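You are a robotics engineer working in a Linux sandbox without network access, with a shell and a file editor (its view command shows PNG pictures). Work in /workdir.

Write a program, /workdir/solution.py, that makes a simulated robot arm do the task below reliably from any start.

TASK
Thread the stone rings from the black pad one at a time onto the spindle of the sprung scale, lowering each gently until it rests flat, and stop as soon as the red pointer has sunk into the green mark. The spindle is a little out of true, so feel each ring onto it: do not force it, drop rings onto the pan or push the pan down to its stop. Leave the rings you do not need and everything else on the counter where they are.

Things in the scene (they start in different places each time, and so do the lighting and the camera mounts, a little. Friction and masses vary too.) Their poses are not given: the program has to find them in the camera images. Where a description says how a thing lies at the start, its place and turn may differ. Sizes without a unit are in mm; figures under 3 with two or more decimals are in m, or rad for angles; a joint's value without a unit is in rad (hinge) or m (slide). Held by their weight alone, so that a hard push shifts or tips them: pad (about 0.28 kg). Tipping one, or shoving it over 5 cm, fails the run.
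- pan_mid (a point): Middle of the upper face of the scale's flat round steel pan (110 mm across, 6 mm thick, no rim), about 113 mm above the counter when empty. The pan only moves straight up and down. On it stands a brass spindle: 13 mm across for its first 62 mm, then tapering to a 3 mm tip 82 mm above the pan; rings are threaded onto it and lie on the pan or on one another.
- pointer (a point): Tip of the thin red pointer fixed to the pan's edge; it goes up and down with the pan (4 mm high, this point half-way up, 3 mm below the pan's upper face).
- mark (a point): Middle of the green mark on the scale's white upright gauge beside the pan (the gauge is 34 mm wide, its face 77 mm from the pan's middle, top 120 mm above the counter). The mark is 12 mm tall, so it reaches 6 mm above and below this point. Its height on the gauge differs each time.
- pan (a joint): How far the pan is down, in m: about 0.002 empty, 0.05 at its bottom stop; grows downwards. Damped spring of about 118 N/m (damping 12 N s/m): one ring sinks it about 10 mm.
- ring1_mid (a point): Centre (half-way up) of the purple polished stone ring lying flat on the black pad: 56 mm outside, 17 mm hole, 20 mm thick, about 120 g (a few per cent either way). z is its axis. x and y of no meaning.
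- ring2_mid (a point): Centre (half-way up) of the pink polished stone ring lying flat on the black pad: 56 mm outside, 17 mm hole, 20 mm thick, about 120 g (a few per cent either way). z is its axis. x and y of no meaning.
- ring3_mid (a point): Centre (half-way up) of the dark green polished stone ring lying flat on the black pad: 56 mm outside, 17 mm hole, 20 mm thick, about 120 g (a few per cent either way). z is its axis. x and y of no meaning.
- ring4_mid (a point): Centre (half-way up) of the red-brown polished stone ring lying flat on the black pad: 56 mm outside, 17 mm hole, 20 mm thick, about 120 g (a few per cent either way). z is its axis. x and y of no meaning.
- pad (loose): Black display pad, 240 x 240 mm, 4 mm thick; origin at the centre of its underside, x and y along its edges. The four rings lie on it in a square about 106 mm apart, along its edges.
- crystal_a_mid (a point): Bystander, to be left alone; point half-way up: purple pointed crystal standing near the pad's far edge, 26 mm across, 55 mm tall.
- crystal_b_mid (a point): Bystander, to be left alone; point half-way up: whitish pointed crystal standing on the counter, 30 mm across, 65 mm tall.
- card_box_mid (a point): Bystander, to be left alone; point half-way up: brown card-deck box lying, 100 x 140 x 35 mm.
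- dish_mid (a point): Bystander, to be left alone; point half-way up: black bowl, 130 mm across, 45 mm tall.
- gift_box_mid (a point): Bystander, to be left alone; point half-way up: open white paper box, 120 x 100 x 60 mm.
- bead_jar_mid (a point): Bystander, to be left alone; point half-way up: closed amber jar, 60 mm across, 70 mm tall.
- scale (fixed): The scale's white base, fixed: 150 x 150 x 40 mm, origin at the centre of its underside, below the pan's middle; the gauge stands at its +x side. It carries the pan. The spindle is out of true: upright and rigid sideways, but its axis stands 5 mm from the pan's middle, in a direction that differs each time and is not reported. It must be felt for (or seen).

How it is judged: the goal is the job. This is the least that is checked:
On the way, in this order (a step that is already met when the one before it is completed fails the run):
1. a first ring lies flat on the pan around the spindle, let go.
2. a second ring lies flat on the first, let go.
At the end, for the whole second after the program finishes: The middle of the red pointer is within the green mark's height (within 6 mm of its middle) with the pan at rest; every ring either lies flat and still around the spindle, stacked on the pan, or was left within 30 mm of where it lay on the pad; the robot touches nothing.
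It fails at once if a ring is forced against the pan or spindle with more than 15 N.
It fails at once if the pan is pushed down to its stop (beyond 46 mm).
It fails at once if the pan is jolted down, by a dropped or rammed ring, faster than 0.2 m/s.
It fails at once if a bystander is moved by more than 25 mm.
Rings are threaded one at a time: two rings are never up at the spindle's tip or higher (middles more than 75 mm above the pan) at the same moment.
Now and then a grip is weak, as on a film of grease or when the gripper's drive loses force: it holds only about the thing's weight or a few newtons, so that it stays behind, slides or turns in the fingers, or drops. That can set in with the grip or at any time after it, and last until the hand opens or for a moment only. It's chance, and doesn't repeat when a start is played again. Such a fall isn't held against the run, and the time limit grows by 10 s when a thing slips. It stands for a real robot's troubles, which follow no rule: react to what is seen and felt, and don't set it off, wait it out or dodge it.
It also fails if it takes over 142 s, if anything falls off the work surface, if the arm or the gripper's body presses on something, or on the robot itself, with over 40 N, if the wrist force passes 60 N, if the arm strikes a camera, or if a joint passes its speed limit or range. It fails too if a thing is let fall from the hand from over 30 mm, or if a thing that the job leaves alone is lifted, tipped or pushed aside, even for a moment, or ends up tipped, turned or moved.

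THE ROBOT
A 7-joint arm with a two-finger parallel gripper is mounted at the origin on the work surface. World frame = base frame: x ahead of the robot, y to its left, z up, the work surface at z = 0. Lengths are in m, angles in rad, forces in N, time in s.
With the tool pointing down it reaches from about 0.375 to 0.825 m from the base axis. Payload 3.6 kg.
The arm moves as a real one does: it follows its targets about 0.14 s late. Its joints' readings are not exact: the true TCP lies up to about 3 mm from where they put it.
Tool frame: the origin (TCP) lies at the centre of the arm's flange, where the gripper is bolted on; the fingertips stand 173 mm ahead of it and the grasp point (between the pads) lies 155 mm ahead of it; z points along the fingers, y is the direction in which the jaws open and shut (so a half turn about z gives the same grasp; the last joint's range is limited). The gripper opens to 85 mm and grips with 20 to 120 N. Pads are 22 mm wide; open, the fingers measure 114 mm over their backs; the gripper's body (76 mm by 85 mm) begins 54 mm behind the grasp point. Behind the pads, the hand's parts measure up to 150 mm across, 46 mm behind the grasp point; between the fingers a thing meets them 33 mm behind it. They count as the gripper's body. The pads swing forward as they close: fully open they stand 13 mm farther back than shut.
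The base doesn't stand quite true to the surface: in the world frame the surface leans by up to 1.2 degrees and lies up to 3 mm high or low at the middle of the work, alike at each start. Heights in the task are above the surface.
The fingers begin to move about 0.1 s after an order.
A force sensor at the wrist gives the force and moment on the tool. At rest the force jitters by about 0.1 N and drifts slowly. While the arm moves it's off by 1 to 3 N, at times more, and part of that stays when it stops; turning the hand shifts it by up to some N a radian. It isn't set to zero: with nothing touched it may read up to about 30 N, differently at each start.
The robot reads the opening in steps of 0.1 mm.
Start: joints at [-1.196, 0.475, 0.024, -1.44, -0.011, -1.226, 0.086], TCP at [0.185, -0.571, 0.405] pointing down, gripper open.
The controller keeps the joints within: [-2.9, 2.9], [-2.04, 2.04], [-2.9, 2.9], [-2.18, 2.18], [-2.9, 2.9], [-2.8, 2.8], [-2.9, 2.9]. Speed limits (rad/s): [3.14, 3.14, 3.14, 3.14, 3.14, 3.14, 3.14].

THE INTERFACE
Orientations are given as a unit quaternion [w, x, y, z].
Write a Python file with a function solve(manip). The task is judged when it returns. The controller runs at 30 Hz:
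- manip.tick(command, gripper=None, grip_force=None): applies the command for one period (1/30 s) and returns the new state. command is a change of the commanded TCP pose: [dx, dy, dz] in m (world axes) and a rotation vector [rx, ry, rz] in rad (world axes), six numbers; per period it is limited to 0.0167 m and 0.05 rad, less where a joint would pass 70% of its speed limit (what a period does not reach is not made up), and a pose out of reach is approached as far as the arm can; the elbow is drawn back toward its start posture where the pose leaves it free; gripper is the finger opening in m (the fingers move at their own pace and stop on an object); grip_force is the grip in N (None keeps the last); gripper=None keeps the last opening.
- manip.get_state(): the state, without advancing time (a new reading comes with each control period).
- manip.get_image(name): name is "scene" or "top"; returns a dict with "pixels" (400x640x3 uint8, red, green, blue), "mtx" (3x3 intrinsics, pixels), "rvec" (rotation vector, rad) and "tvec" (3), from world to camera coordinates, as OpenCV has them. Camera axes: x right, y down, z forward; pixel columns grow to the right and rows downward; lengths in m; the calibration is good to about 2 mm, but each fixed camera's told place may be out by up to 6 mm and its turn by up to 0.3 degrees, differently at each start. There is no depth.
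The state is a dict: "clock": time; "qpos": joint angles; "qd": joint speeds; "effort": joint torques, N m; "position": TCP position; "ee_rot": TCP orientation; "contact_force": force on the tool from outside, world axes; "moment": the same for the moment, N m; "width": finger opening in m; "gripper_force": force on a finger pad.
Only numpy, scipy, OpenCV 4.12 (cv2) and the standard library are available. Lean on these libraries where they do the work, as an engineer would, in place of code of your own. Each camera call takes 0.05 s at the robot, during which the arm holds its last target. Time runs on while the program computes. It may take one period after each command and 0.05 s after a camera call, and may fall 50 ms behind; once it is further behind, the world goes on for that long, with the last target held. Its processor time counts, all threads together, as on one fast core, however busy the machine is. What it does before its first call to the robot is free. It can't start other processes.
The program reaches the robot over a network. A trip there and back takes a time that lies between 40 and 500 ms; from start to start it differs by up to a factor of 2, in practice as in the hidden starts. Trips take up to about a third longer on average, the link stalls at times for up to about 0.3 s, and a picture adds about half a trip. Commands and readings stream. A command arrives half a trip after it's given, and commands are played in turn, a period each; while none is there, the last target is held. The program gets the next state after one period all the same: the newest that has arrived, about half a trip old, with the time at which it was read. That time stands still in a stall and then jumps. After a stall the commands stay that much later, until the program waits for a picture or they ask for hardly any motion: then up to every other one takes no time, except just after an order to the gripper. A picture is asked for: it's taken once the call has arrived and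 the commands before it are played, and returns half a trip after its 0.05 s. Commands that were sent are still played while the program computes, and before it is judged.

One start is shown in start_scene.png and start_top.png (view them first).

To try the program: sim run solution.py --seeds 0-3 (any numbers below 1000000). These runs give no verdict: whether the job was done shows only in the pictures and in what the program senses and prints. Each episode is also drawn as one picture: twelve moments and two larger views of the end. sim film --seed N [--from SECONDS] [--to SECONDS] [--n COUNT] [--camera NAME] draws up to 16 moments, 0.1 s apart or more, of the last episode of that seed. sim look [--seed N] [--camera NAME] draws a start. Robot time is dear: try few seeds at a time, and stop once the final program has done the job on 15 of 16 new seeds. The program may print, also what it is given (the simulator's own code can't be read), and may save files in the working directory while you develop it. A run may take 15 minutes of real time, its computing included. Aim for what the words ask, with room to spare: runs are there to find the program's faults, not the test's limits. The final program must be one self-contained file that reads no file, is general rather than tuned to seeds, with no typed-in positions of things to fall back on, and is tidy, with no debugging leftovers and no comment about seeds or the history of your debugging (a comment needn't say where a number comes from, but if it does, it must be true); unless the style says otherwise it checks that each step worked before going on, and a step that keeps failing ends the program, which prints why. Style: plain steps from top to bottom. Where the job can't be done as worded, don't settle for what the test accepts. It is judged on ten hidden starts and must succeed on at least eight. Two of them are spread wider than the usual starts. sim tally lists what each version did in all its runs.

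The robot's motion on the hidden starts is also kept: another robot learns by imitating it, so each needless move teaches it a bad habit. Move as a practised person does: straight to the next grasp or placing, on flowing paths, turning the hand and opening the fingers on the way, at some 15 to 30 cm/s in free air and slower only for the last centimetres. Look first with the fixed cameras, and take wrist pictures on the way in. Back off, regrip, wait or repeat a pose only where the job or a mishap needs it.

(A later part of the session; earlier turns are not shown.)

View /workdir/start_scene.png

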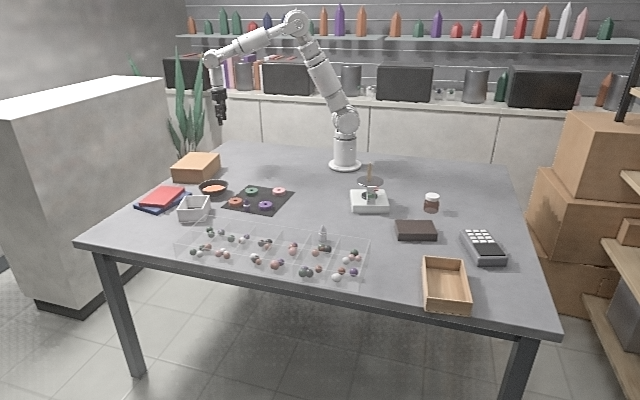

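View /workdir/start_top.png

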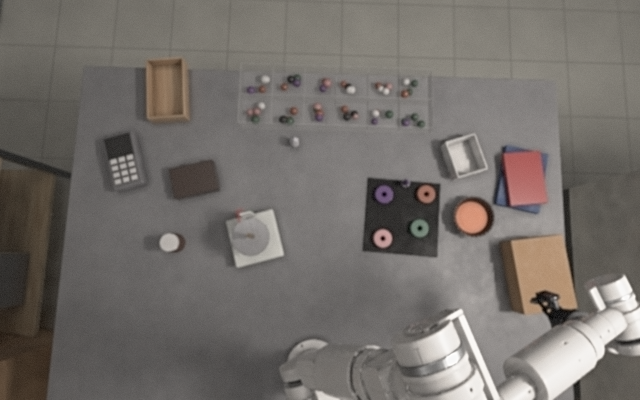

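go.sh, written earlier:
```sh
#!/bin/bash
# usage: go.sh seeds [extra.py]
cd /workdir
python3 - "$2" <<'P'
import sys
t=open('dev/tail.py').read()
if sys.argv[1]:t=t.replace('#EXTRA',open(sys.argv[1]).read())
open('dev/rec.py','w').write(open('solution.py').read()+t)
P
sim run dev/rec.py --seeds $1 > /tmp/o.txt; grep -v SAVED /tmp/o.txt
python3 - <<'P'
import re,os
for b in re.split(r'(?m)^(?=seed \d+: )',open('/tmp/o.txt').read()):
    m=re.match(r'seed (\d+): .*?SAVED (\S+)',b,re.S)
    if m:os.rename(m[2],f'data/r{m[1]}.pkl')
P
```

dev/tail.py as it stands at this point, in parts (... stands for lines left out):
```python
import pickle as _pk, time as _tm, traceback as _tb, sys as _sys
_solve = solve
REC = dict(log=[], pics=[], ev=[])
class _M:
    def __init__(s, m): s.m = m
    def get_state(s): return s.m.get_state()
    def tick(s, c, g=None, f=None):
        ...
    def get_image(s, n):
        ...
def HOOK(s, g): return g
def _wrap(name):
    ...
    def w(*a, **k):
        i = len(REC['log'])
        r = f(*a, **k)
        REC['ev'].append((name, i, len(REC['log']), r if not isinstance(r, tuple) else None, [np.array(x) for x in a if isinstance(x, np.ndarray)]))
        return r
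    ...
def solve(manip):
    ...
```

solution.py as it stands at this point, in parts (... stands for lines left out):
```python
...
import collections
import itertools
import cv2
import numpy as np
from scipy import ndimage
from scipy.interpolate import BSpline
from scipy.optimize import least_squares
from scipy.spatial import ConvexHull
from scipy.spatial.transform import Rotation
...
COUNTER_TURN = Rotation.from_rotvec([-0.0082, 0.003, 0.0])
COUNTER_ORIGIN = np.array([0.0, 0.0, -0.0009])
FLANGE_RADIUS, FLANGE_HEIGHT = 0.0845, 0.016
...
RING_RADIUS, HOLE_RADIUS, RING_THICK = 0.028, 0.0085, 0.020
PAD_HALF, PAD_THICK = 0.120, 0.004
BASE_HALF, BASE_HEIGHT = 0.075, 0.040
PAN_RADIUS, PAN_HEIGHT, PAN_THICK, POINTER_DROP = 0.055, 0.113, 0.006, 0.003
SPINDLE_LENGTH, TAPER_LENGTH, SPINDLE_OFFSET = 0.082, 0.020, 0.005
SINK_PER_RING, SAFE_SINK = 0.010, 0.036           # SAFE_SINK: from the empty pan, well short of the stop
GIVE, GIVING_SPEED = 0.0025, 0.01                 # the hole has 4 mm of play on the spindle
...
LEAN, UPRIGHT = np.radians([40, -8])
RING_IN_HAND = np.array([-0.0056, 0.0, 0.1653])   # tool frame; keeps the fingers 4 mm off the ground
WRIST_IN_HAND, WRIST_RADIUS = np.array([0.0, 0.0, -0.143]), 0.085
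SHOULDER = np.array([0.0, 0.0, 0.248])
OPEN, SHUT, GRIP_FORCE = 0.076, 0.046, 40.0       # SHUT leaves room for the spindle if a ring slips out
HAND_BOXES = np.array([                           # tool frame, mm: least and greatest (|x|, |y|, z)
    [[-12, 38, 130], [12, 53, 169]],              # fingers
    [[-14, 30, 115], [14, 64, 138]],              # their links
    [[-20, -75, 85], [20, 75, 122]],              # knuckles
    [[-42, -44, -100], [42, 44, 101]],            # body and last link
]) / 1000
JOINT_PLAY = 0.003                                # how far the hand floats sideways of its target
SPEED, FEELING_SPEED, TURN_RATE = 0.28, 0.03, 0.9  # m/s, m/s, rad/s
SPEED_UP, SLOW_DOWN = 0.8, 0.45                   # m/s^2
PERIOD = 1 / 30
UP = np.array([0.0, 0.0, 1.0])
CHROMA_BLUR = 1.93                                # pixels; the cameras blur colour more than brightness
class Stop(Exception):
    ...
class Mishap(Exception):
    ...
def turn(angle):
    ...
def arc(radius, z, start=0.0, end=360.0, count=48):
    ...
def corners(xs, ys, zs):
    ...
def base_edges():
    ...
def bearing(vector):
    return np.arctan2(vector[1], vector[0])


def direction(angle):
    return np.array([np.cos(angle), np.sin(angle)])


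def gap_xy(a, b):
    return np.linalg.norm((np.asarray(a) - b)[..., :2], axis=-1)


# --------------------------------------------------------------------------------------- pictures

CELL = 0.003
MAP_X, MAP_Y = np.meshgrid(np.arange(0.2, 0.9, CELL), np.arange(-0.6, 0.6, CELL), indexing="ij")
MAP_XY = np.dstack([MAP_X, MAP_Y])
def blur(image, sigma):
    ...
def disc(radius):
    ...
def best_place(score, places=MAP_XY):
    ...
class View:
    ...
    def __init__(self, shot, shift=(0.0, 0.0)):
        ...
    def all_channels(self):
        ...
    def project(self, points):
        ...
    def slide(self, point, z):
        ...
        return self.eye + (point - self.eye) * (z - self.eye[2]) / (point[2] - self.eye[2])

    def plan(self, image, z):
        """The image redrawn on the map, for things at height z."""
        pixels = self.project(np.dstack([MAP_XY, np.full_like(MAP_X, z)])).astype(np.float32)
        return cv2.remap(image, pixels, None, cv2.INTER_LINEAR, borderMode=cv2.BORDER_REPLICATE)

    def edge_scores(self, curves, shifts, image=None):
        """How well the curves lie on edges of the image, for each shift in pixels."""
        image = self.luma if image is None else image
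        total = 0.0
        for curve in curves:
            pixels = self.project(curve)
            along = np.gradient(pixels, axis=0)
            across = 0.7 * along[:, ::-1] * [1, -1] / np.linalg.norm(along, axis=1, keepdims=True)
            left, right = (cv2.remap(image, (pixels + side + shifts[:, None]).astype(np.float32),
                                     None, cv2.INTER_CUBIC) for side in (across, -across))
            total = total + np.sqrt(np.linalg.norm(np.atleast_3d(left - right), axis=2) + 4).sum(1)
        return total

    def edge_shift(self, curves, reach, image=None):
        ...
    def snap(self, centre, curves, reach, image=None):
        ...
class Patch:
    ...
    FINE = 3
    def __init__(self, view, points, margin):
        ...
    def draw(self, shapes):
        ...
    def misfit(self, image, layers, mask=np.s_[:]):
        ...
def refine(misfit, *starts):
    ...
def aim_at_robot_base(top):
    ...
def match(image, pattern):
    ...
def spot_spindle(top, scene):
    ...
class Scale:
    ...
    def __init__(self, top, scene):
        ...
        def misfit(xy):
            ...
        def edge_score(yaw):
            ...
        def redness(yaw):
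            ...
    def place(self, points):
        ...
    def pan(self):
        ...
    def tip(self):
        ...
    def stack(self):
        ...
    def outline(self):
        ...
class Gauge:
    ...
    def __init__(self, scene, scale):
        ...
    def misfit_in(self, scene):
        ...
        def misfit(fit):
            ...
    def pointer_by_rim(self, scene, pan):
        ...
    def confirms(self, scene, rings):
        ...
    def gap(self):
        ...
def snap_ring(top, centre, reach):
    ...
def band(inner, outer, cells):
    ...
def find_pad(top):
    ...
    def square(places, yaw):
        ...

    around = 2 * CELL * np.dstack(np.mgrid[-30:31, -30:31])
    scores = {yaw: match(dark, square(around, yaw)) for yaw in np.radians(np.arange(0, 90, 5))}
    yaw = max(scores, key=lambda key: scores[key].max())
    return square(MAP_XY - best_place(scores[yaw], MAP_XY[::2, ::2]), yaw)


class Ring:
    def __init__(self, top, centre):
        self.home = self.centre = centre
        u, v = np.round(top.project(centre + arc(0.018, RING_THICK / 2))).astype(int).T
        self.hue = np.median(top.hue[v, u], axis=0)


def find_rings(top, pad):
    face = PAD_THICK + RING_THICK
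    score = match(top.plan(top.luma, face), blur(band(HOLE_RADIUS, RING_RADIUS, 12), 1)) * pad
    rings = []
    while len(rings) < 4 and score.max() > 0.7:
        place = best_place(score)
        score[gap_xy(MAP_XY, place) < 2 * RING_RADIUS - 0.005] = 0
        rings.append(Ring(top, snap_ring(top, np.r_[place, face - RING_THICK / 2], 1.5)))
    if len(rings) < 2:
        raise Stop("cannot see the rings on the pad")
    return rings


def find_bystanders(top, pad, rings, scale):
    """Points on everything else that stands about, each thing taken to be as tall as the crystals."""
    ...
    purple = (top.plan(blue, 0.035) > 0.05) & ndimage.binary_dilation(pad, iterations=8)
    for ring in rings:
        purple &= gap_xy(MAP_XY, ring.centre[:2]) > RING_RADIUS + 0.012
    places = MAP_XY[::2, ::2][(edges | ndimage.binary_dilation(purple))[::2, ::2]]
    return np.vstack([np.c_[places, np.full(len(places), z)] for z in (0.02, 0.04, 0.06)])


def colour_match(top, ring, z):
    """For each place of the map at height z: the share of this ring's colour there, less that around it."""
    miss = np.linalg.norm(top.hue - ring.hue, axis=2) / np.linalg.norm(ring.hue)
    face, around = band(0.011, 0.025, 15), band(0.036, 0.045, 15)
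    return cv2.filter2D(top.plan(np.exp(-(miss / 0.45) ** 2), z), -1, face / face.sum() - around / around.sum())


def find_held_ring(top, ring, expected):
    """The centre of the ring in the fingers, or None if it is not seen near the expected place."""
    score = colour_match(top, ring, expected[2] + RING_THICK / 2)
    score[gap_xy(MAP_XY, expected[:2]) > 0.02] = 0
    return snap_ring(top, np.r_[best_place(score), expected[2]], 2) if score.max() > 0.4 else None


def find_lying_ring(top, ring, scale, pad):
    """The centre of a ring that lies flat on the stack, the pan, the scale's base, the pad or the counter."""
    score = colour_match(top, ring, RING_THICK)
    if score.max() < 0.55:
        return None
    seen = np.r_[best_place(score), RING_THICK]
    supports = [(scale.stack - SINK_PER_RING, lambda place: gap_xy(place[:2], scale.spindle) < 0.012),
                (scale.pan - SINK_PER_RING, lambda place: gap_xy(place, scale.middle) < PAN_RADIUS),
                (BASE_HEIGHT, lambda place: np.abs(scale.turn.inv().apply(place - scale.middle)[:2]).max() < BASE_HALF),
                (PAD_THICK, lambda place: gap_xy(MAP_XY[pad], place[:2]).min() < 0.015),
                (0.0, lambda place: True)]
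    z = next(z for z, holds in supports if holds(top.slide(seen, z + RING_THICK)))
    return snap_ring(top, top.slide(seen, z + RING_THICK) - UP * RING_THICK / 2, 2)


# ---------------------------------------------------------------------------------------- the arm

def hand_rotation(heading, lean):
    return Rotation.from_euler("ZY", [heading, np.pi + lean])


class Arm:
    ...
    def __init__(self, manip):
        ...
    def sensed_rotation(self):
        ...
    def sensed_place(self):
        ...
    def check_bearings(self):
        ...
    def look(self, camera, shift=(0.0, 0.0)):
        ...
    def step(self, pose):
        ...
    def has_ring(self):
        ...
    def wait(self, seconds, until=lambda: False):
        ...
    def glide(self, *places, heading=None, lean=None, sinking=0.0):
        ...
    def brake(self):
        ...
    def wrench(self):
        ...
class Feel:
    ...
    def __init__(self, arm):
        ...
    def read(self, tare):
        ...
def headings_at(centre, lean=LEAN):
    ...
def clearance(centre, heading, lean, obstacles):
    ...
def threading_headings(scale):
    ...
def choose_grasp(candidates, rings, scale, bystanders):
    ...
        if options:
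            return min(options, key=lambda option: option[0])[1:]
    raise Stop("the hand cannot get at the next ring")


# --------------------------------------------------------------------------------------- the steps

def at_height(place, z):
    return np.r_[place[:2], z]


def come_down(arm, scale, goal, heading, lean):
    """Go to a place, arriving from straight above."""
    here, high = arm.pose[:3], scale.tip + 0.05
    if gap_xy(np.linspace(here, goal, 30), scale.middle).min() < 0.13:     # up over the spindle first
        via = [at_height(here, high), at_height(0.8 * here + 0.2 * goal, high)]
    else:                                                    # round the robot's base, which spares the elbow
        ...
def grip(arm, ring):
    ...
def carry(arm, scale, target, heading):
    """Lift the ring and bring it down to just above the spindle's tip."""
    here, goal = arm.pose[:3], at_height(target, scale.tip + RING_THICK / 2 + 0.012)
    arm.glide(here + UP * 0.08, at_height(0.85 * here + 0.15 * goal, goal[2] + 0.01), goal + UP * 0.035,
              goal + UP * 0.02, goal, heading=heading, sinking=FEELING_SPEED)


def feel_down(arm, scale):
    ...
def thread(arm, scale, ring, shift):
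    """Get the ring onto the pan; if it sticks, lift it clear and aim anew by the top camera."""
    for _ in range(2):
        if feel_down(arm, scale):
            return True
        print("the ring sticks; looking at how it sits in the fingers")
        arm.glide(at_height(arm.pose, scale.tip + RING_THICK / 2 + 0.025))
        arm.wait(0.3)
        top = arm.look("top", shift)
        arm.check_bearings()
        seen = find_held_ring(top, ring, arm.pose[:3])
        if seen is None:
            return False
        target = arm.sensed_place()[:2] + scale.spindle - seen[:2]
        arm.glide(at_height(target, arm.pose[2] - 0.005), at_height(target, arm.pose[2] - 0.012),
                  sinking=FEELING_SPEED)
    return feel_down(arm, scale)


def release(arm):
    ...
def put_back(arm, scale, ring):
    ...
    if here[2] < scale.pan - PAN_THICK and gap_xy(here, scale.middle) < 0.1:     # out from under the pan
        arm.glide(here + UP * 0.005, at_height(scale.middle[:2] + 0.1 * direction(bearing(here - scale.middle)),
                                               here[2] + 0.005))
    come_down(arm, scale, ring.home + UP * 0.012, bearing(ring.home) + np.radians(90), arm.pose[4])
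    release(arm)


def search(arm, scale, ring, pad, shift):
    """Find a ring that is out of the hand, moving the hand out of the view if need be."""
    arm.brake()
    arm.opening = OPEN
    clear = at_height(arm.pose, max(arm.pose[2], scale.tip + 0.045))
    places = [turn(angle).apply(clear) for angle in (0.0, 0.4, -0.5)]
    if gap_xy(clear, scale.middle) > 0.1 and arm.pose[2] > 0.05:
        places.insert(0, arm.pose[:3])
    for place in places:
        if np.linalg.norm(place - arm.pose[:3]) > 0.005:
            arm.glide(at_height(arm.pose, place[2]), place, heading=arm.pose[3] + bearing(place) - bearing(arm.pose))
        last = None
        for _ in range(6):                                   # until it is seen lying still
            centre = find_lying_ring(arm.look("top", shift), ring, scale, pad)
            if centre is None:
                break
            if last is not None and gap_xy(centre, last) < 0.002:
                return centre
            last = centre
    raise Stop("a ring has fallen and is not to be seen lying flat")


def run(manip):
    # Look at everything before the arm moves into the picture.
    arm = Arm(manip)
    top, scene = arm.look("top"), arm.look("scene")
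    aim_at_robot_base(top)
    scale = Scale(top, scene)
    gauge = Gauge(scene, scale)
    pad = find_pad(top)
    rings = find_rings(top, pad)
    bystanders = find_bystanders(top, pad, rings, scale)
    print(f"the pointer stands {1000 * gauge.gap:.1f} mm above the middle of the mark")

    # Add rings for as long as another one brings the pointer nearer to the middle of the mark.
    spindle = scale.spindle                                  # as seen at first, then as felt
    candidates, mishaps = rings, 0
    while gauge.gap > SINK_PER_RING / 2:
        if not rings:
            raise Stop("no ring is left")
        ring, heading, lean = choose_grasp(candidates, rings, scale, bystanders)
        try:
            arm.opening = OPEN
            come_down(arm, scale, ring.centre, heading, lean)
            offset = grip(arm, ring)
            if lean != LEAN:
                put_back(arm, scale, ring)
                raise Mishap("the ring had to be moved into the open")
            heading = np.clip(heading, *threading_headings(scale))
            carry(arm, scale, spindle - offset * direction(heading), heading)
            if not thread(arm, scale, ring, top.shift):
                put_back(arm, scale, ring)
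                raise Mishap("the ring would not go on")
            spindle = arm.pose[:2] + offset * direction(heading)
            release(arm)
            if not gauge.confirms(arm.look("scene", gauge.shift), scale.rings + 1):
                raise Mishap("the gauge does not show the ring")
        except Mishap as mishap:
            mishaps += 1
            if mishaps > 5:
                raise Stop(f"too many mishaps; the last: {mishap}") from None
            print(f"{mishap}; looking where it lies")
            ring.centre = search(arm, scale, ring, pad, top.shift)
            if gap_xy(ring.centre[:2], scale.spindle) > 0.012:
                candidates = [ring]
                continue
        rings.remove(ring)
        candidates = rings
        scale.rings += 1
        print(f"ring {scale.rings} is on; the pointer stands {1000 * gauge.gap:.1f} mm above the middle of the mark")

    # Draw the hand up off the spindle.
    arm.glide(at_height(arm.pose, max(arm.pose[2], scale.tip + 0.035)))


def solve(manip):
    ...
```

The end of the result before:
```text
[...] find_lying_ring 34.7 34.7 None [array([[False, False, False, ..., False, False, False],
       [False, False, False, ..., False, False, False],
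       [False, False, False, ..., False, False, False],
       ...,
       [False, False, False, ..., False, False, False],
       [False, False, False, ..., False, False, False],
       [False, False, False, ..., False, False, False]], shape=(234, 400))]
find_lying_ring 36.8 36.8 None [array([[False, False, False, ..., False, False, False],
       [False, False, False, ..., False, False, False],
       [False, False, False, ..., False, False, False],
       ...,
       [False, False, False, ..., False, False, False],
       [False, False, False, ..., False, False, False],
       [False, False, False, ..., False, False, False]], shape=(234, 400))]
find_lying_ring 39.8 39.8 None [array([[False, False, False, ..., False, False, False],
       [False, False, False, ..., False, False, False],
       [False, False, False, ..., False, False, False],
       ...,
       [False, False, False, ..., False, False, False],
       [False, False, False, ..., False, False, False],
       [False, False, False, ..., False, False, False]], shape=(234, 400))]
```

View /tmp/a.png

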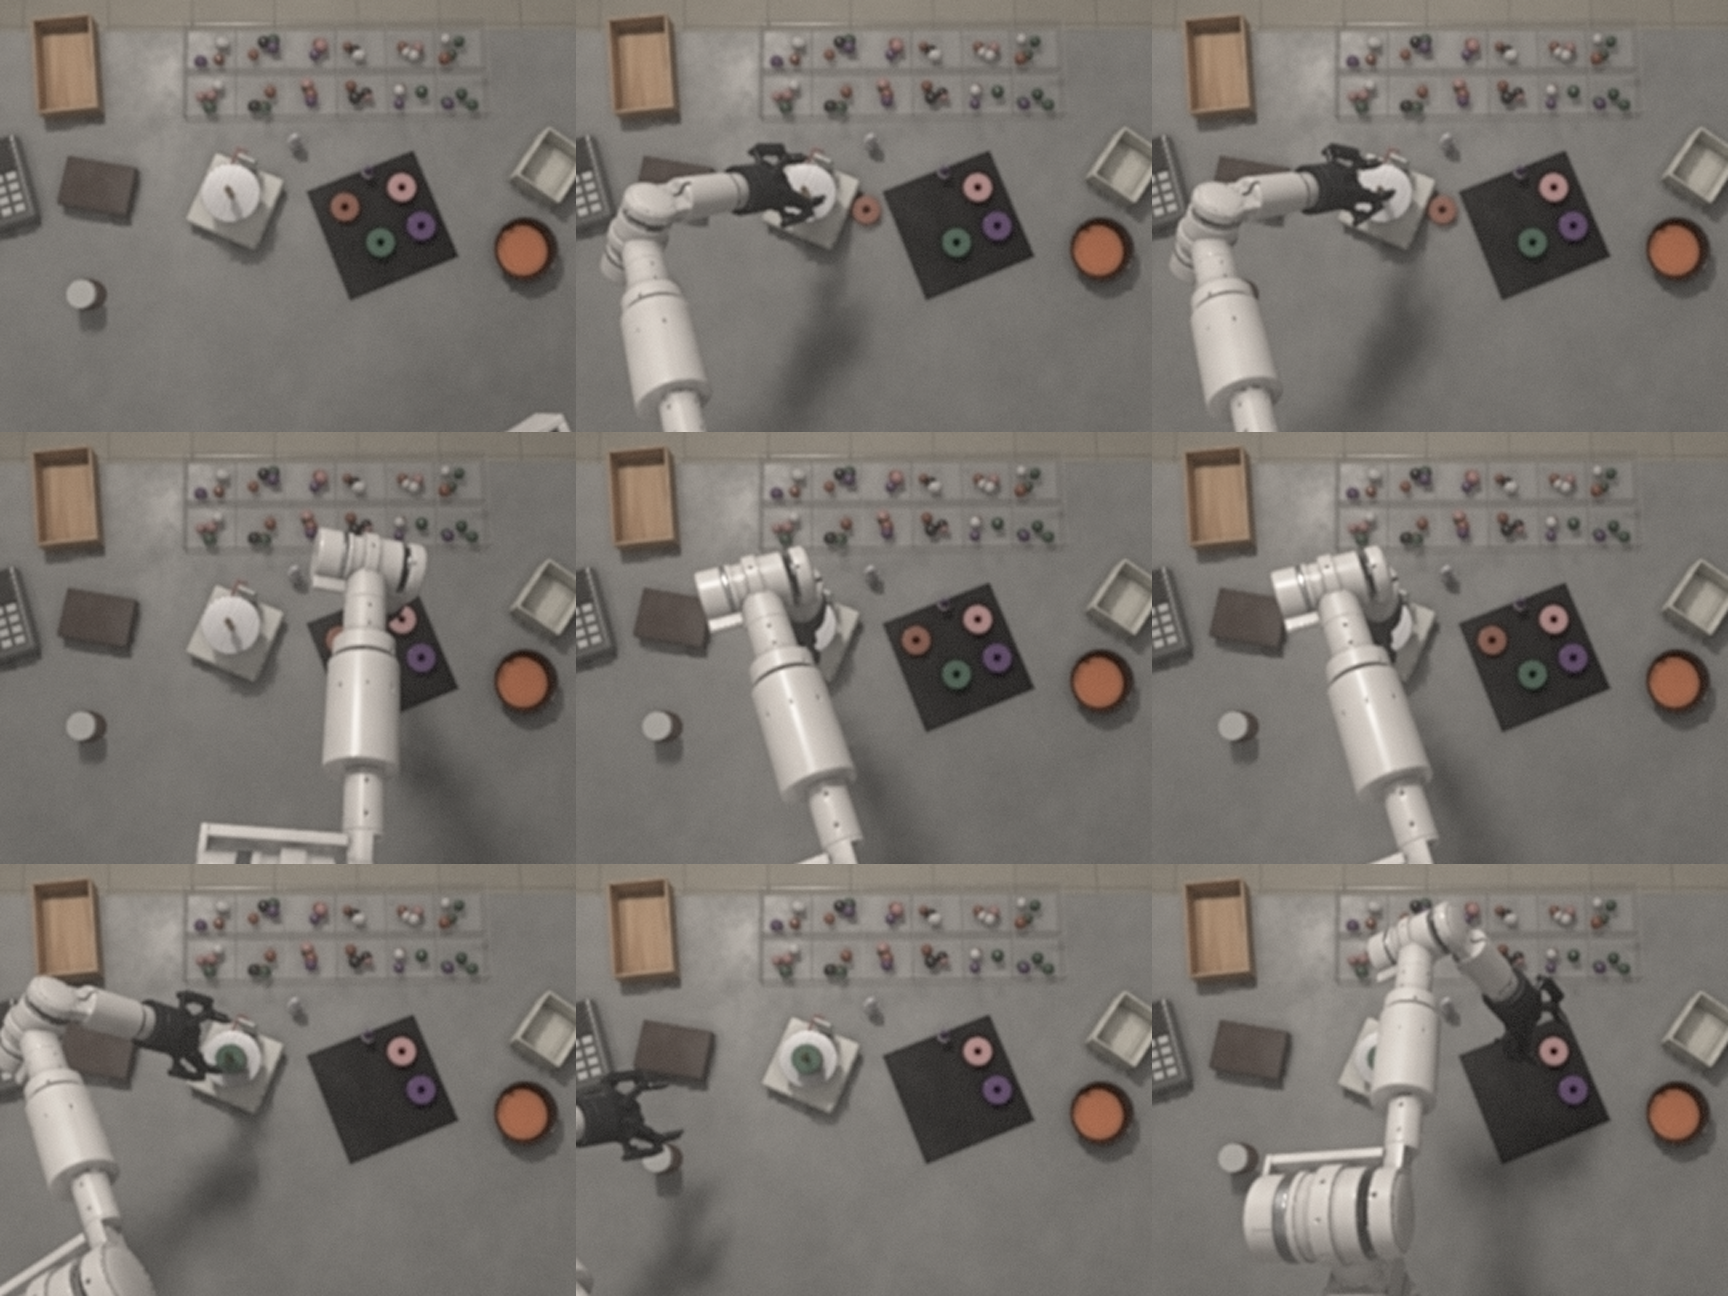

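```bash
cd /workdir && python3 - <<'P'
s=open('solution.py').read()
def rep(a,b):
    global s
    assert s.count(a)==1,a
    s=s.replace(a,b)
rep("def search(arm, scale, ring, pad, shift):","def search(arm, scale, gauge, ring, pad, shift):")
rep("search(arm, scale, ring, pad, top.shift)","search(arm, scale, gauge, ring, pad, top.shift)")
rep('''        last = None
        for _ in range(6):                                   # until it is seen lying still
            centre = find_lying_ring(arm.look("top", shift), ring, scale, pad)
            if centre is None:
''','''        weighs_on_pan = gauge.confirms(arm.look("scene", gauge.shift), scale.rings + 1)
        last = None
        for _ in range(6):                                   # until it is seen lying still
            centre = find_lying_ring(arm.look("top", shift), ring, scale, pad)
            if centre is None and weighs_on_pan:             # on the spindle, whose brass drowns its colour
                return at_height(scale.spindle, scale.stack)
            if centre is None:
''')
open('solution.py','w').write(s)
P
sed -i 's/\[np.array(x) for x in a if isinstance(x, np.ndarray)\]/[np.array(x) for x in a if isinstance(x, np.ndarray) and x.size<9]/' dev/tail.py
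cat > dev/inj3.py <<'P'
_carry=carry;_n=[0,0,None,0]
def carry(arm,scale,target,heading):
    _n[0]+=1;_n[2]=(arm,scale);_n[3]=0
    return _carry(arm,scale,target,heading)
def HOOK(s,g):
    if _n[2] is None:return g
    arm,scale=_n[2]
    if _n[3]==0 and ((_n[0]==1 and gap_xy(arm.pose[:2],scale.spindle)<0.05) or (_n[0]==3 and gap_xy(arm.pose[:2],scale.spindle)<0.02 and arm.pose[2]<scale.tip-0.02)):_n[3]=1
    if 0<_n[3]<22:_n[3]+=1;return 0.066
    return g
P
dev/go.sh 21 dev/inj3.py; python3 dev/sum.py 21
```

```text
seed 21: ran (91.73 s, 0.35 s of it while the program computed)
  peaks (forces smoothed over 0.04 s; joint_speed as a share of its limit): {'wrist_N': 8.0, 'joint_speed': 0.37}
  printed:
    the pointer stands 25.3 mm above the middle of the mark
    the ring slipped out of the fingers; looking where it lies
    ring 1 is on; the pointer stands 16.3 mm above the middle of the mark
    the ring sticks; looking at how it sits in the fingers
    the ring would not go on; looking where it lies
    the ring slipped out of the fingers; looking where it lies
    ring 2 is on; the pointer stands 6.8 mm above the middle of the mark
    the ring sticks; looking at how it sits in the fingers
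    the ring would not go on; looking where it lies
    the ring sticks; looking at how it sits in the fingers
    the ring would not go on; looking where it lies
    the ring sticks; looking at how it sits in the fingers
    stopped: too many mishaps; the last: the ring would not go on
seed 21 drawn, picture: /workdir/pics/film_35_21.png
1 run
== seed 21 q4 -2.01 q7 2.44
   find_lying_ring 8.025 None
  grip t=12.1 slack 1.4 z 14.5 w 54.4 | feel False 5.0s moved [-0.1 -0.7] peak 2.5 F 3.7 end z 140/141
   find_held_ring 20.5333 None
   find_lying_ring 25.1333 None
   find_lying_ring 27.6417 [ 481.8 -131.2   14. ]
   find_lying_ring 27.6417 [ 481.8 -131.    14. ]
   find_lying_ring 37.0833 None
  grip t=41.1 slack 0.2 z 13.9 w 54.7 | feel False 4.0s moved [-0.  -0.3] peak 2.0 F 1.3 end z 166/166
   find_held_ring 48.575 None
   find_lying_ring 53.4333 None
   find_lying_ring 55.95 [ 521.6 -208.5   14. ]
   find_lying_ring 55.95 [ 522.1 -208.2   14. ]
  grip t=60.0 slack 0.0 z 14.8 w 54.7 | feel False 4.2s moved [0. 0.] peak 1.6 F 2.0 end z 165/166
   find_held_ring 67.7167 None
   find_lying_ring 72.5417 None
   find_lying_ring 75.075 [ 522.1 -222.3   14. ]
   find_lying_ring 75.075 [ 522.1 -222.3   14. ]
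  grip t=79.2 slack 0.6 z 14.7 w 54.3 | feel False 4.0s moved [0. 0.] peak 1.9 F 1.9 end z 165/166
   find_held_ring 86.7667 None
  weak at 7.4 7.4 1
```

```bash
cd /workdir && python3 - <<'P'
import pickle,cv2,numpy as np
R=pickle.load(open('data/r21.pkl','rb'));T=[p for p in R['pics'] if p[0]=='top'][:6];S=[p for p in R['pics'] if p[0]=='scene'][:6]
ims=[cv2.resize(p[2]['pixels'][130:230,210:320,::-1],None,fx=4,fy=4,interpolation=cv2.INTER_CUBIC) for p in T]
ims+=[cv2.resize(p[2]['pixels'][165:245,305:393,::-1],None,fx=5,fy=5,interpolation=cv2.INTER_CUBIC) for p in S]
cv2.imwrite('/tmp/a.png',np.vstack([np.hstack(ims[i:i+3]) for i in range(0,len(ims),3)]))
P
```

View /tmp/a.png

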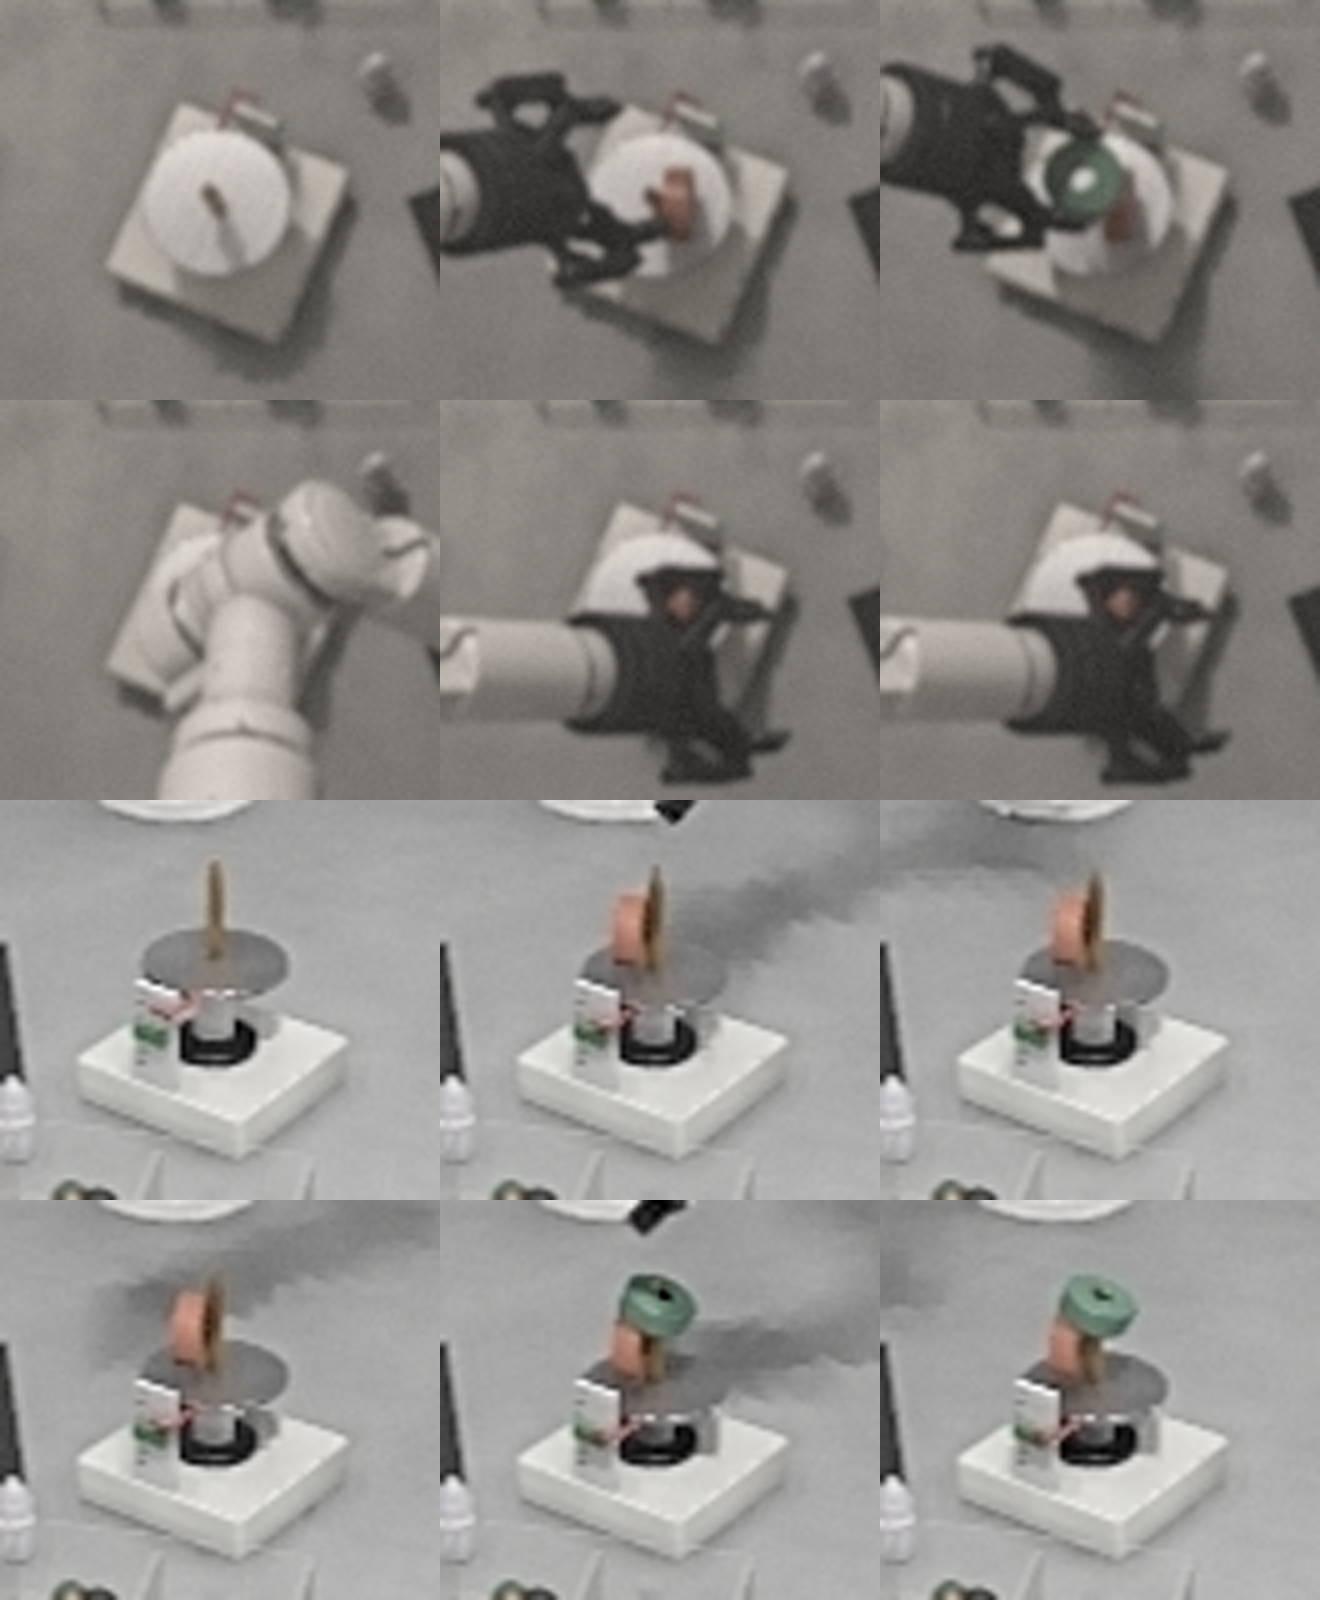

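```bash
cd /workdir && cp data/r21.pkl data/x21b.pkl; cat > dev/t20.py <<'P'
import sys,pickle;sys.path[:0]=['.','dev']
from solution import *
np.set_printoptions(precision=3,suppress=True,linewidth=220)
R=pickle.load(open('data/x21b.pkl','rb'));P=[p[2] for p in R['pics'] if p[0]=='top'];t0=View(P[0]);aim_at_robot_base(t0);rings=sorted(find_rings(t0,find_pad(t0)),key=lambda r:r.hue[0])
print([r.hue for r in rings],np.median(t0.hue.reshape(-1,2),0))
t=View(P[2],t0.shift);u,v=210+(1083-880)//4,130+180//4
print(t.hue[v,u-11:u+12].T);print(t.chroma[v,u-11:u+12].T.round(1));print(t.luma[v,u-11:u+12].round())
u,v=np.round(t0.project(rings[0].centre+UP*.01)).astype(int);t=t0
print(t.hue[v,u-11:u+12].T);print(t.chroma[v,u-11:u+12].T.round(1));print(t.luma[v,u-11:u+12].round())
for s in range(20):
    top=View(pickle.load(open(f'data/s{s}.pkl','rb'))['top'][0]);aim_at_robot_base(top);rings=sorted(find_rings(top,find_pad(top)),key=lambda r:r.hue[0]);n=np.median(top.plan(top.hue,0).reshape(-1,2),0)
    print(s,n,*[r.hue-n for r in rings])
P
python3 dev/t20.py
```

```text
[array([-0.067, -0.035], dtype=float32), array([0.081, 0.108], dtype=float32), array([ 0.121, -0.05 ], dtype=float32), array([ 0.177, -0.109], dtype=float32)] [ 0.02  -0.025]
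[[ 0.009  0.006 -0.001 -0.011 -0.023 -0.03  -0.022 -0.015 -0.008  0.003  0.003  0.003 -0.    -0.009 -0.019 -0.032 -0.046 -0.052 -0.05  -0.037 -0.01   0.012  0.032]
 [-0.019 -0.016 -0.02  -0.02  -0.031 -0.031 -0.031 -0.023 -0.021 -0.018 -0.016 -0.018 -0.017 -0.021 -0.023 -0.029 -0.032 -0.036 -0.034 -0.039 -0.045 -0.047 -0.044]]
[[ 1.4  0.8 -0.1 -1.1 -1.9 -2.4 -1.9 -1.5 -1.   0.4  0.4  0.5 -0.  -1.3 -2.8 -4.1 -5.5 -5.9 -5.5 -4.  -1.1  1.3  3.6]
 [-2.8 -2.2 -2.3 -2.  -2.7 -2.5 -2.7 -2.3 -2.5 -2.5 -2.5 -3.  -2.8 -3.3 -3.3 -3.8 -3.8 -4.1 -3.8 -4.3 -4.8 -5.2 -5. ]]
[184. 146.  88.  61.  63.  61.  63.  73. 113. 160. 193. 201. 193. 175. 143. 114. 101. 101. 107. 101.  98.  91.  87.]
[[ 0.004 -0.011 -0.028 -0.046 -0.057 -0.067 -0.066 -0.068 -0.072 -0.07  -0.072 -0.072 -0.063 -0.064 -0.067 -0.07  -0.072 -0.071 -0.064 -0.055 -0.05  -0.031 -0.003]
 [-0.025 -0.026 -0.03  -0.036 -0.033 -0.036 -0.035 -0.036 -0.038 -0.035 -0.041 -0.04  -0.042 -0.036 -0.039 -0.037 -0.034 -0.034 -0.033 -0.03  -0.032 -0.025 -0.03 ]]
[[ 0.2 -0.7 -2.  -3.8 -5.2 -6.5 -6.5 -6.5 -6.5 -5.7 -5.2 -4.8 -4.3 -4.8 -5.6 -6.5 -7.  -7.  -6.1 -4.8 -3.8 -2.1 -0.2]
 [-1.5 -1.7 -2.2 -3.  -3.  -3.5 -3.5 -3.5 -3.5 -2.8 -3.  -2.6 -2.8 -2.6 -3.3 -3.5 -3.3 -3.3 -3.1 -2.6 -2.5 -1.7 -1.8]]
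[43. 45. 57. 81. 95. 92. 94. 92. 83. 67. 41. 19. 24. 45. 72. 92. 96. 96. 93. 88. 72. 52. 41.]
0 [ 0.007 -0.018] [-0.085 -0.017] [0.08  0.134] [ 0.118 -0.031] [ 0.198 -0.109]
1 [ 0.022 -0.02 ] [-0.093 -0.018] [0.057 0.126] [ 0.102 -0.033] [ 0.17  -0.102]
2 [ 0.017 -0.017] [-0.093 -0.017] [0.072 0.143] [ 0.111 -0.032] [ 0.2   -0.117]
3 [ 0.011 -0.01 ] [-0.085 -0.025] [0.075 0.131] [ 0.112 -0.041] [ 0.195 -0.118]
4 [ 0.006 -0.016] [-0.071 -0.021] [0.068 0.109] [ 0.116 -0.035] [ 0.19  -0.107]
5 [ 0.012 -0.012] [-0.092 -0.021] [0.069 0.135] [ 0.108 -0.035] [ 0.2   -0.123]
6 [ 0.012 -0.022] [-0.058 -0.011] [0.06  0.112] [ 0.103 -0.024] [ 0.158 -0.084]
7 [ 0.018 -0.006] [-0.089 -0.023] [0.063 0.123] [ 0.107 -0.039] [ 0.192 -0.121]
8 [ 0.005 -0.013] [-0.077 -0.022] [0.076 0.125] [ 0.116 -0.037] [ 0.198 -0.116]
9 [ 0.025 -0.031] [-0.099 -0.011] [0.066 0.138] [ 0.107 -0.026] [ 0.194 -0.108]
10 [ 0.014 -0.011] [-0.084 -0.022] [0.062 0.117] [ 0.105 -0.035] [ 0.19  -0.115]
11 [ 0.01 -0.03] [-0.084 -0.01 ] [0.079 0.146] [ 0.116 -0.024] [ 0.212 -0.112]
12 [ 0.004 -0.015] [-0.072 -0.017] [0.074 0.126] [ 0.118 -0.032] [ 0.192 -0.105]
13 [ 0.006 -0.014] [-0.072 -0.016] [0.067 0.121] [ 0.113 -0.03 ] [ 0.183 -0.102]
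14 [ 0.022 -0.023] [-0.09  -0.009] [0.062 0.139] [ 0.101 -0.024] [ 0.174 -0.098]
15 [ 0.012 -0.027] [-0.037 -0.002] [0.053 0.107] [ 0.102 -0.02 ] [ 0.155 -0.077]
16 [ 0.002 -0.023] [-0.076 -0.01 ] [0.074 0.131] [ 0.118 -0.024] [ 0.204 -0.105]
17 [ 0.012 -0.014] [-0.079 -0.016] [0.065 0.128] [ 0.107 -0.03 ] [ 0.19  -0.109]
18 [ 0.007 -0.021] [-0.076 -0.012] [0.067 0.128] [ 0.111 -0.027] [ 0.178 -0.095]
19 [ 0.009 -0.015] [-0.074 -0.015] [0.068 0.12 ] [ 0.113 -0.032] [ 0.188 -0.106]
```

```bash
cd /workdir && python3 - <<'P'
s=open('solution.py').read()
def rep(a,b):
    global s
    assert s.count(a)==1,a
    s=s.replace(a,b)
rep('''    def edge_scores(self''','''    def tint(self, z):
        """The hue on the map, with the counter's own taken out."""
        hue = self.plan(self.hue, z)
        return hue - np.median(hue[::4, ::4], axis=(0, 1))

    def edge_scores(self''')
rep('''class Ring:
    def __init__(self, top, centre):
        self.home = self.centre = centre
        u, v = np.round(top.project(centre + arc(0.018, RING_THICK / 2))).astype(int).T
        self.hue = np.median(top.hue[v, u], axis=0)
''','''class Ring:
    """A ring's place and colour, and whatever else in the first picture could be taken for it."""

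    def __init__(self, top, centre):
        self.home = self.centre = centre
        distance = gap_xy(MAP_XY, centre[:2])
        self.tint = np.median(top.tint(centre[2] + RING_THICK / 2)[abs(distance - 0.018) < 0.004], axis=0)
        self.lookalikes = self.likeness(top, RING_THICK).clip(0) * (distance > 0.04)

    def likeness(self, top, z):
        """For each place of the map at height z: the share of the ring's colour there, less that around it."""
        red, blue = self.tint / (self.tint @ self.tint)
        along, across = cv2.split(cv2.transform(top.tint(z), np.float32([[red, blue], [-blue, red]])))
        face, around = band(0.011, 0.025, 15), band(0.036, 0.045, 15)
        return cv2.filter2D(np.clip(2 * along - 3 * abs(across), 0, 1), -1, face / face.sum() - around / around.sum())
''')
i=s.index("def colour_match");j=s.index("def find_held_ring");s=s[:i]+s[j:]
rep("colour_match(top, ring, expected[2] + RING_THICK / 2)","ring.likeness(top, expected[2] + RING_THICK / 2)")
i=s.index("def find_lying_ring");j=s.index("# ---------------------------------------------------------------------------------------- the arm")
s=s[:i]+'''def find_lying_ring(top, ring, scale, pad, on_pan):
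    """The centre of a ring that lies flat on the stack, the pan, the scale's base, the pad or the counter."""
    score = ring.likeness(top, RING_THICK) - ring.lookalikes
    if on_pan:
        supports = [(scale.stack - SINK_PER_RING, lambda place: gap_xy(place[:2], scale.spindle) < 0.008),
                    (scale.pan - SINK_PER_RING, lambda place: gap_xy(place[:2], scale.spindle) > RING_RADIUS)]
    else:
        score[gap_xy(MAP_XY, top.slide(at_height(scale.spindle, scale.stack), RING_THICK)[:2]) < 0.04] = 0
        supports = [(BASE_HEIGHT, lambda place: abs(scale.turn.inv().apply(place - scale.middle)[:2]).max() < BASE_HALF),
                    (PAD_THICK, lambda place: gap_xy(MAP_XY[pad], place[:2]).min() < 0.015),
                    (0.0, lambda place: True)]
    for z, holds in supports:
        face = top.slide(np.r_[best_place(score), RING_THICK], z + RING_THICK)
        if score.max() > 0.5 and holds(face):
            return snap_ring(top, face - UP * RING_THICK / 2, 2)
    return None


'''+s[j:]
rep('''def at_height(place, z):
    return np.r_[place[:2], z]


''','')
rep('''def gap_xy(a, b):''','''def at_height(place, z):
    return np.r_[place[:2], z]


def gap_xy(a, b):''')
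rep('''        weighs_on_pan = gauge''','''        on_pan = gauge''')
rep('''ring, scale, pad)
            if centre is None and weighs_on_pan:             # on the spindle, whose brass drowns its colour
                return at_height(scale.spindle, scale.stack)
''','''ring, scale, pad, on_pan)
''')
open('solution.py','w').write(s)
P
cat > dev/t21.py <<'P'
import sys,pickle,time;sys.path[:0]=['.','dev']
from solution import *
np.set_printoptions(precision=2,suppress=True,linewidth=220)
for f,idx in (('r1',[1,2,3]),('r3',[1]),('r7',[1,7,13]),('r20',[1,2]),('r22',[1,3]),('x21b',[1,2,4,6,7,8,9])):
    R=pickle.load(open(f'data/{f}.pkl','rb'));P=[p[2] for p in R['pics'] if p[0]=='top'];t0=View(P[0]);aim_at_robot_base(t0);pad=find_pad(t0);t=time.process_time();rings=sorted(find_rings(t0,pad),key=lambda r:r.tint[0]);t=time.process_time()-t
    scale=Scale(t0,View([p[2] for p in R['pics'] if p[0]=='scene'][0]));print(f,round(t,3),'spindle',scale.spindle,'homes',[r.centre[:2] for r in rings])
    for i in idx:
        top=View(P[i],t0.shift);S=[r.likeness(top,0.02)-r.lookalikes for r in rings]
        print('  ',i,*[f"{s.max():.2f}@{best_place(s)} /{1e3*gap_xy(top.slide(np.r_[best_place(s),.02],.14)[:2],scale.spindle):.0f} |" for s in S])
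P
python3 dev/t21.py
```

```text
r1 0.192 spindle [0.58 0.14] homes [array([ 0.49, -0.14]), array([ 0.57, -0.22]), array([ 0.5 , -0.33]), array([ 0.41, -0.26])]
   1 0.80@[0.63 0.17] /26 | 0.78@[ 0.58 -0.22] /339 | 0.60@[ 0.49 -0.32] /443 | 0.67@[ 0.41 -0.26] /413 |
   2 0.44@[0.59 0.15] /16 | 0.94@[0.63 0.16] /19 | 0.62@[ 0.5  -0.33] /451 | 0.68@[ 0.41 -0.26] /413 |
   3 0.07@[0.2  0.52] /500 | 0.32@[0.6  0.15] /11 | 0.81@[0.63 0.16] /17 | 0.86@[0.63 0.16] /17 |
r3 0.196 spindle [0.5  0.27] homes [array([ 0.53, -0.37]), array([ 0.57, -0.28]), array([ 0.48, -0.22]), array([ 0.43, -0.37])]
   1 0.84@[ 0.53 -0.37] /604 | 0.86@[ 0.57 -0.28] /527 | 0.60@[0.52 0.29] /7 | 0.69@[ 0.43 -0.37] /612 |
r7 0.218 spindle [0.49 0.34] homes [array([ 0.43, -0.26]), array([ 0.58, -0.19]), array([ 0.5 , -0.31]), array([ 0.46, -0.16])]
   1 0.99@[0.51 0.38] /3 | 0.18@[ 0.58 -0.25] /571 | 0.67@[ 0.51 -0.31] /622 | 0.10@[0.57 0.33] /64 |
   7 0.03@[0.54 0.38] /30 | 0.17@[ 0.58 -0.25] /571 | 0.66@[ 0.51 -0.31] /622 | 0.18@[0.8  0.53] /295 |
   13 0.99@[0.51 0.37] /1 | 0.17@[ 0.58 -0.25] /571 | 0.65@[ 0.51 -0.31] /622 | 0.10@[0.57 0.33] /64 |
r20 0.195 spindle [0.43 0.2 ] homes [array([ 0.41, -0.32]), array([ 0.46, -0.23]), array([ 0.51, -0.32]), array([ 0.57, -0.23])]
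   1 1.00@[ 0.41 -0.32] /483 | 0.83@[0.46 0.22] /19 | 0.55@[ 0.51 -0.32] /487 | 0.67@[ 0.57 -0.23] /421 |
   2 1.00@[ 0.42 -0.32] /483 | 0.60@[0.43 0.22] /10 | 0.84@[ 0.51 -0.03] /235 | 0.92@[ 0.51 -0.03] /235 |
r22 0.185 spindle [0.54 0.21] homes [array([ 0.44, -0.09]), array([ 0.37, -0.23]), array([ 0.53, -0.15]), array([ 0.46, -0.23])]
   1 0.93@[ 0.51 -0.03] /245 | 0.90@[ 0.37 -0.23] /455 | 0.62@[ 0.53 -0.15] /346 | 0.69@[ 0.46 -0.22] /424 |
   3 0.07@[0.4 0.6] /357 | 0.89@[ 0.37 -0.23] /455 | 0.91@[0.55 0.23] /4 | 0.68@[ 0.46 -0.22] /424 |
x21b 0.186 spindle [0.57 0.16] homes [array([ 0.49, -0.13]), array([ 0.52, -0.22]), array([ 0.6 , -0.18]), array([ 0.56, -0.06])]
   1 0.89@[ 0.49 -0.13] /291 | 0.77@[ 0.52 -0.22] /356 | 0.70@[0.59 0.15] /16 | 0.60@[0.59 0.15] /16 |
   2 0.93@[0.61 0.18] /19 | 0.77@[ 0.52 -0.22] /356 | 0.60@[ 0.6  -0.18] /317 | 0.29@[0.58 0.14] /37 |
   4 0.89@[ 0.48 -0.13] /293 | 0.78@[ 0.52 -0.22] /356 | 0.61@[ 0.6  -0.18] /317 | 0.27@[0.6  0.14] /32 |
   6 0.95@[0.6  0.18] /7 | 0.79@[ 0.52 -0.22] /356 | 0.59@[ 0.6  -0.18] /317 | 0.13@[0.56 0.13] /47 |
   7 0.03@[ 0.81 -0.23] /412 | 0.92@[0.61 0.18] /15 | 0.60@[ 0.6  -0.18] /317 | 0.19@[0.57 0.13] /43 |
   8 0.99@[0.6  0.18] /7 | 0.14@[ 0.52 -0.22] /365 | 0.16@[0.58 0.15] /23 | 0.13@[0.56 0.13] /48 |
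   9 0.66@[0.59 0.18] /7 | 0.77@[ 0.52 -0.21] /351 | 0.60@[ 0.6  -0.18] /317 | 0.14@[0.56 0.13] /48 |
```

```bash
cd /workdir && python3 - <<'P'
s=open('solution.py').read()
def rep(a,b):
    global s
    assert s.count(a)==1,a
    s=s.replace(a,b)
i=s.index("class Ring:");j=s.index("def find_rings")
s=s[:i]+'''class Ring:
    """Where a ring lies, and the first picture of it, by which it can be known again."""

    def __init__(self, top, centre):
        self.first_view = top
        self.home = self.centre = centre

    def likeness(self, top, z):
        """For each place of the map at height z: the share of the ring's colour there, less that around it."""
        on_ring = abs(gap_xy(MAP_XY, self.home[:2]) - 0.018) < 0.004
        tint = np.median(self.first_view.tint(PAD_THICK + RING_THICK)[on_ring], axis=0)
        red, blue = tint / (tint @ tint)
        along, across = cv2.split(cv2.transform(top.tint(z), np.float32([[red, blue], [-blue, red]])))
        face, around = band(0.011, 0.025, 17), band(0.041, 0.051, 17)
        return cv2.filter2D(np.clip(2 * along - 3 * abs(across), 0, 1), -1, face / face.sum() - around / around.sum())


'''+s[j:]
rep("    score = ring.likeness(top, RING_THICK) - ring.lookalikes\n",'''    lookalikes = ring.likeness(ring.first_view, RING_THICK).clip(0) * (gap_xy(MAP_XY, ring.home[:2]) > 0.04)
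    score = ring.likeness(top, RING_THICK) - lookalikes
''')
rep("scale.spindle) < 0.008)","scale.spindle) < 0.01)")
open('solution.py','w').write(s)
P
cat > dev/t21.py <<'P'
import sys,pickle,time;sys.path[:0]=['.','dev']
from solution import *
np.set_printoptions(precision=0,suppress=True,linewidth=220)
def key(r):return np.median(r.first_view.tint(.024)[abs(gap_xy(MAP_XY, r.home[:2]) - 0.018) < 0.004][:,0])
for f,cases in (('r3',[(1,0,1,0),(1,2,0,1)]),('r7',[(1,0,2,1),(13,0,2,1),(7,0,2,1),(1,3,2,0)]),('r20',[(2,3,1,0)]),('r22',[(1,0,0,0),(3,2,1,1)]),('x21b',[(1,3,0,1),(4,0,1,0),(6,0,1,1),(9,1,2,0)])):
    R=pickle.load(open(f'data/{f}.pkl','rb'));P=[p[2] for p in R['pics'] if p[0]=='top'];t0=View(P[0]);aim_at_robot_base(t0);pad=find_pad(t0);rings=sorted(find_rings(t0,pad),key=key)
    scale=Scale(t0,View([p[2] for p in R['pics'] if p[0]=='scene'][0]))
    for i,k,n,on in cases:
        top=View(P[i],t0.shift);scale.rings=n;t=time.process_time();c=find_lying_ring(top,rings[k],scale,pad,on)
        print(f,i,k,on,None if c is None else c*1e3,'home',rings[k].home*1e3,'spindle',scale.spindle*1e3,round(time.process_time()-t,2))
E=[]
for s in range(20):
    P=pickle.load(open(f'data/s{s}.pkl','rb'));t0=View(P['top'][0]);aim_at_robot_base(t0);pad=find_pad(t0);rings=sorted(find_rings(t0,pad),key=key);scale=Scale(t0,View(P['scene'][0]));top=View(P['top'][-1],t0.shift)
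    E.append([[100*r.likeness(top,.02)[gap_xy(MAP_XY,r.home[:2])<.02].max(),1e3*gap_xy(find_lying_ring(top,r,scale,pad,False),r.home)] for r in rings])
E=np.array(E);print(E[...,0].min(0),E[...,1].max(0).round(1).tolist())
P
python3 dev/t21.py
```

```text
r3 1 0 0 [ 533. -367.   14.] home [ 533. -367.   14.] spindle [504. 273.] 0.08
r3 1 2 1 [504. 274. 113.] home [ 483. -220.   14.] spindle [504. 273.] 0.07
r7 1 0 1 [490. 337. 133.] home [ 426. -257.   14.] spindle [492. 337.] 0.07
r7 13 0 1 [490. 337. 133.] home [ 426. -257.   14.] spindle [492. 337.] 0.07
r7 7 0 1 None home [ 426. -257.   14.] spindle [492. 337.] 0.08
r7 1 3 0 None home [ 461. -165.   14.] spindle [492. 337.] 0.07
r20 2 3 0 [512. -36.  10.] home [ 566. -231.   14.] spindle [428. 197.] 0.09
r22 1 0 0 [515. -31.  10.] home [435. -92.  14.] spindle [535. 211.] 0.08
r22 3 2 1 [535. 210. 123.] home [ 530. -146.   14.] spindle [535. 211.] 0.07
x21b 1 3 1 None home [561. -62.  14.] spindle [573. 157.] 0.06
x21b 4 0 0 [ 482. -131.   14.] home [ 488. -132.   14.] spindle [573. 157.] 0.07
x21b 6 0 1 [578. 162. 123.] home [ 488. -132.   14.] spindle [573. 157.] 0.07
x21b 9 1 0 [ 522. -209.   14.] home [ 520. -215.   14.] spindle [573. 157.] 0.07
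[96. 94. 77. 82.] [0.8, 0.6, 0.6, 0.5]
```

```bash
cd /workdir && python3 - <<'P'
s=open('solution.py').read()
def rep(a,b):
    global s
    assert s.count(a)==1,a
    s=s.replace(a,b)
rep('''    for _ in range(2):
        if feel_down''','''    for tries_left in (2, 1, 0):
        if feel_down''')
rep('''        if seen is None:
            return False
''','''        if seen is None or not tries_left:
            return False
''')
rep('''                  sinking=FEELING_SPEED)
    return feel_down(arm, scale)
''','''                  sinking=FEELING_SPEED)
''')
rep('''    """Get the ring onto the pan; if it sticks, lift it clear and aim anew by the top camera."""''','''    """Get the ring onto the pan; if it sticks, lift it clear and aim anew. Returns whether it went on."""''')
open('solution.py','w').write(s)
P
dev/go.sh 21 dev/inj2.py; python3 dev/sum.py 21
```

```text
seed 21: ran (53.97 s, 0.56 s of it while the program computed)
  peaks (forces smoothed over 0.04 s; joint_speed as a share of its limit): {'wrist_N': 15.88, 'joint_speed': 0.37}
  printed:
    the pointer stands 25.3 mm above the middle of the mark
    the ring slipped out of the fingers; looking where it lies
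    the ring had to be moved into the open; looking where it lies
    ring 1 is on; the pointer stands 16.8 mm above the middle of the mark
    the ring slipped out of the fingers; looking where it lies
    ring 2 is on; the pointer stands 7.4 mm above the middle of the mark
    the ring slipped out of the fingers; looking where it lies
    ring 3 is on; the pointer stands -2.8 mm above the middle of the mark
seed 21 drawn, picture: /workdir/pics/film_36_21.png
1 run
== seed 21 q4 -2.01 q7 2.43
   find_lying_ring 6.9333 [550.5  52.2  10. ]
   find_lying_ring 6.9333 [550.7  54.2  10. ]
   find_lying_ring 15.3417 None
   find_lying_ring 17.9083 [562.8 -67.2  14. ]
   find_lying_ring 17.9083 [562.8 -67.2  14. ]
  grip t=22.1 slack 1.3 z 14.0 w 56.0 | feel True 3.0s moved [0. 0.] peak 0.6 F 0.9 end z 119/115
   find_lying_ring 36.5 [570.1 154.8 123. ]
   find_lying_ring 36.5 [569.4 154.9 123. ]
   find_lying_ring 42.1917 [ 518.1 -215.4   14. ]
   find_lying_ring 42.1917 [ 518.6 -215.1   14. ]
  grip t=45.8 slack 0.7 z 13.9 w 54.3 | feel True 2.3s moved [0. 0.] peak 0.4 F 0.9 end z 140/135
  weak at 6.0 42.2 31
```

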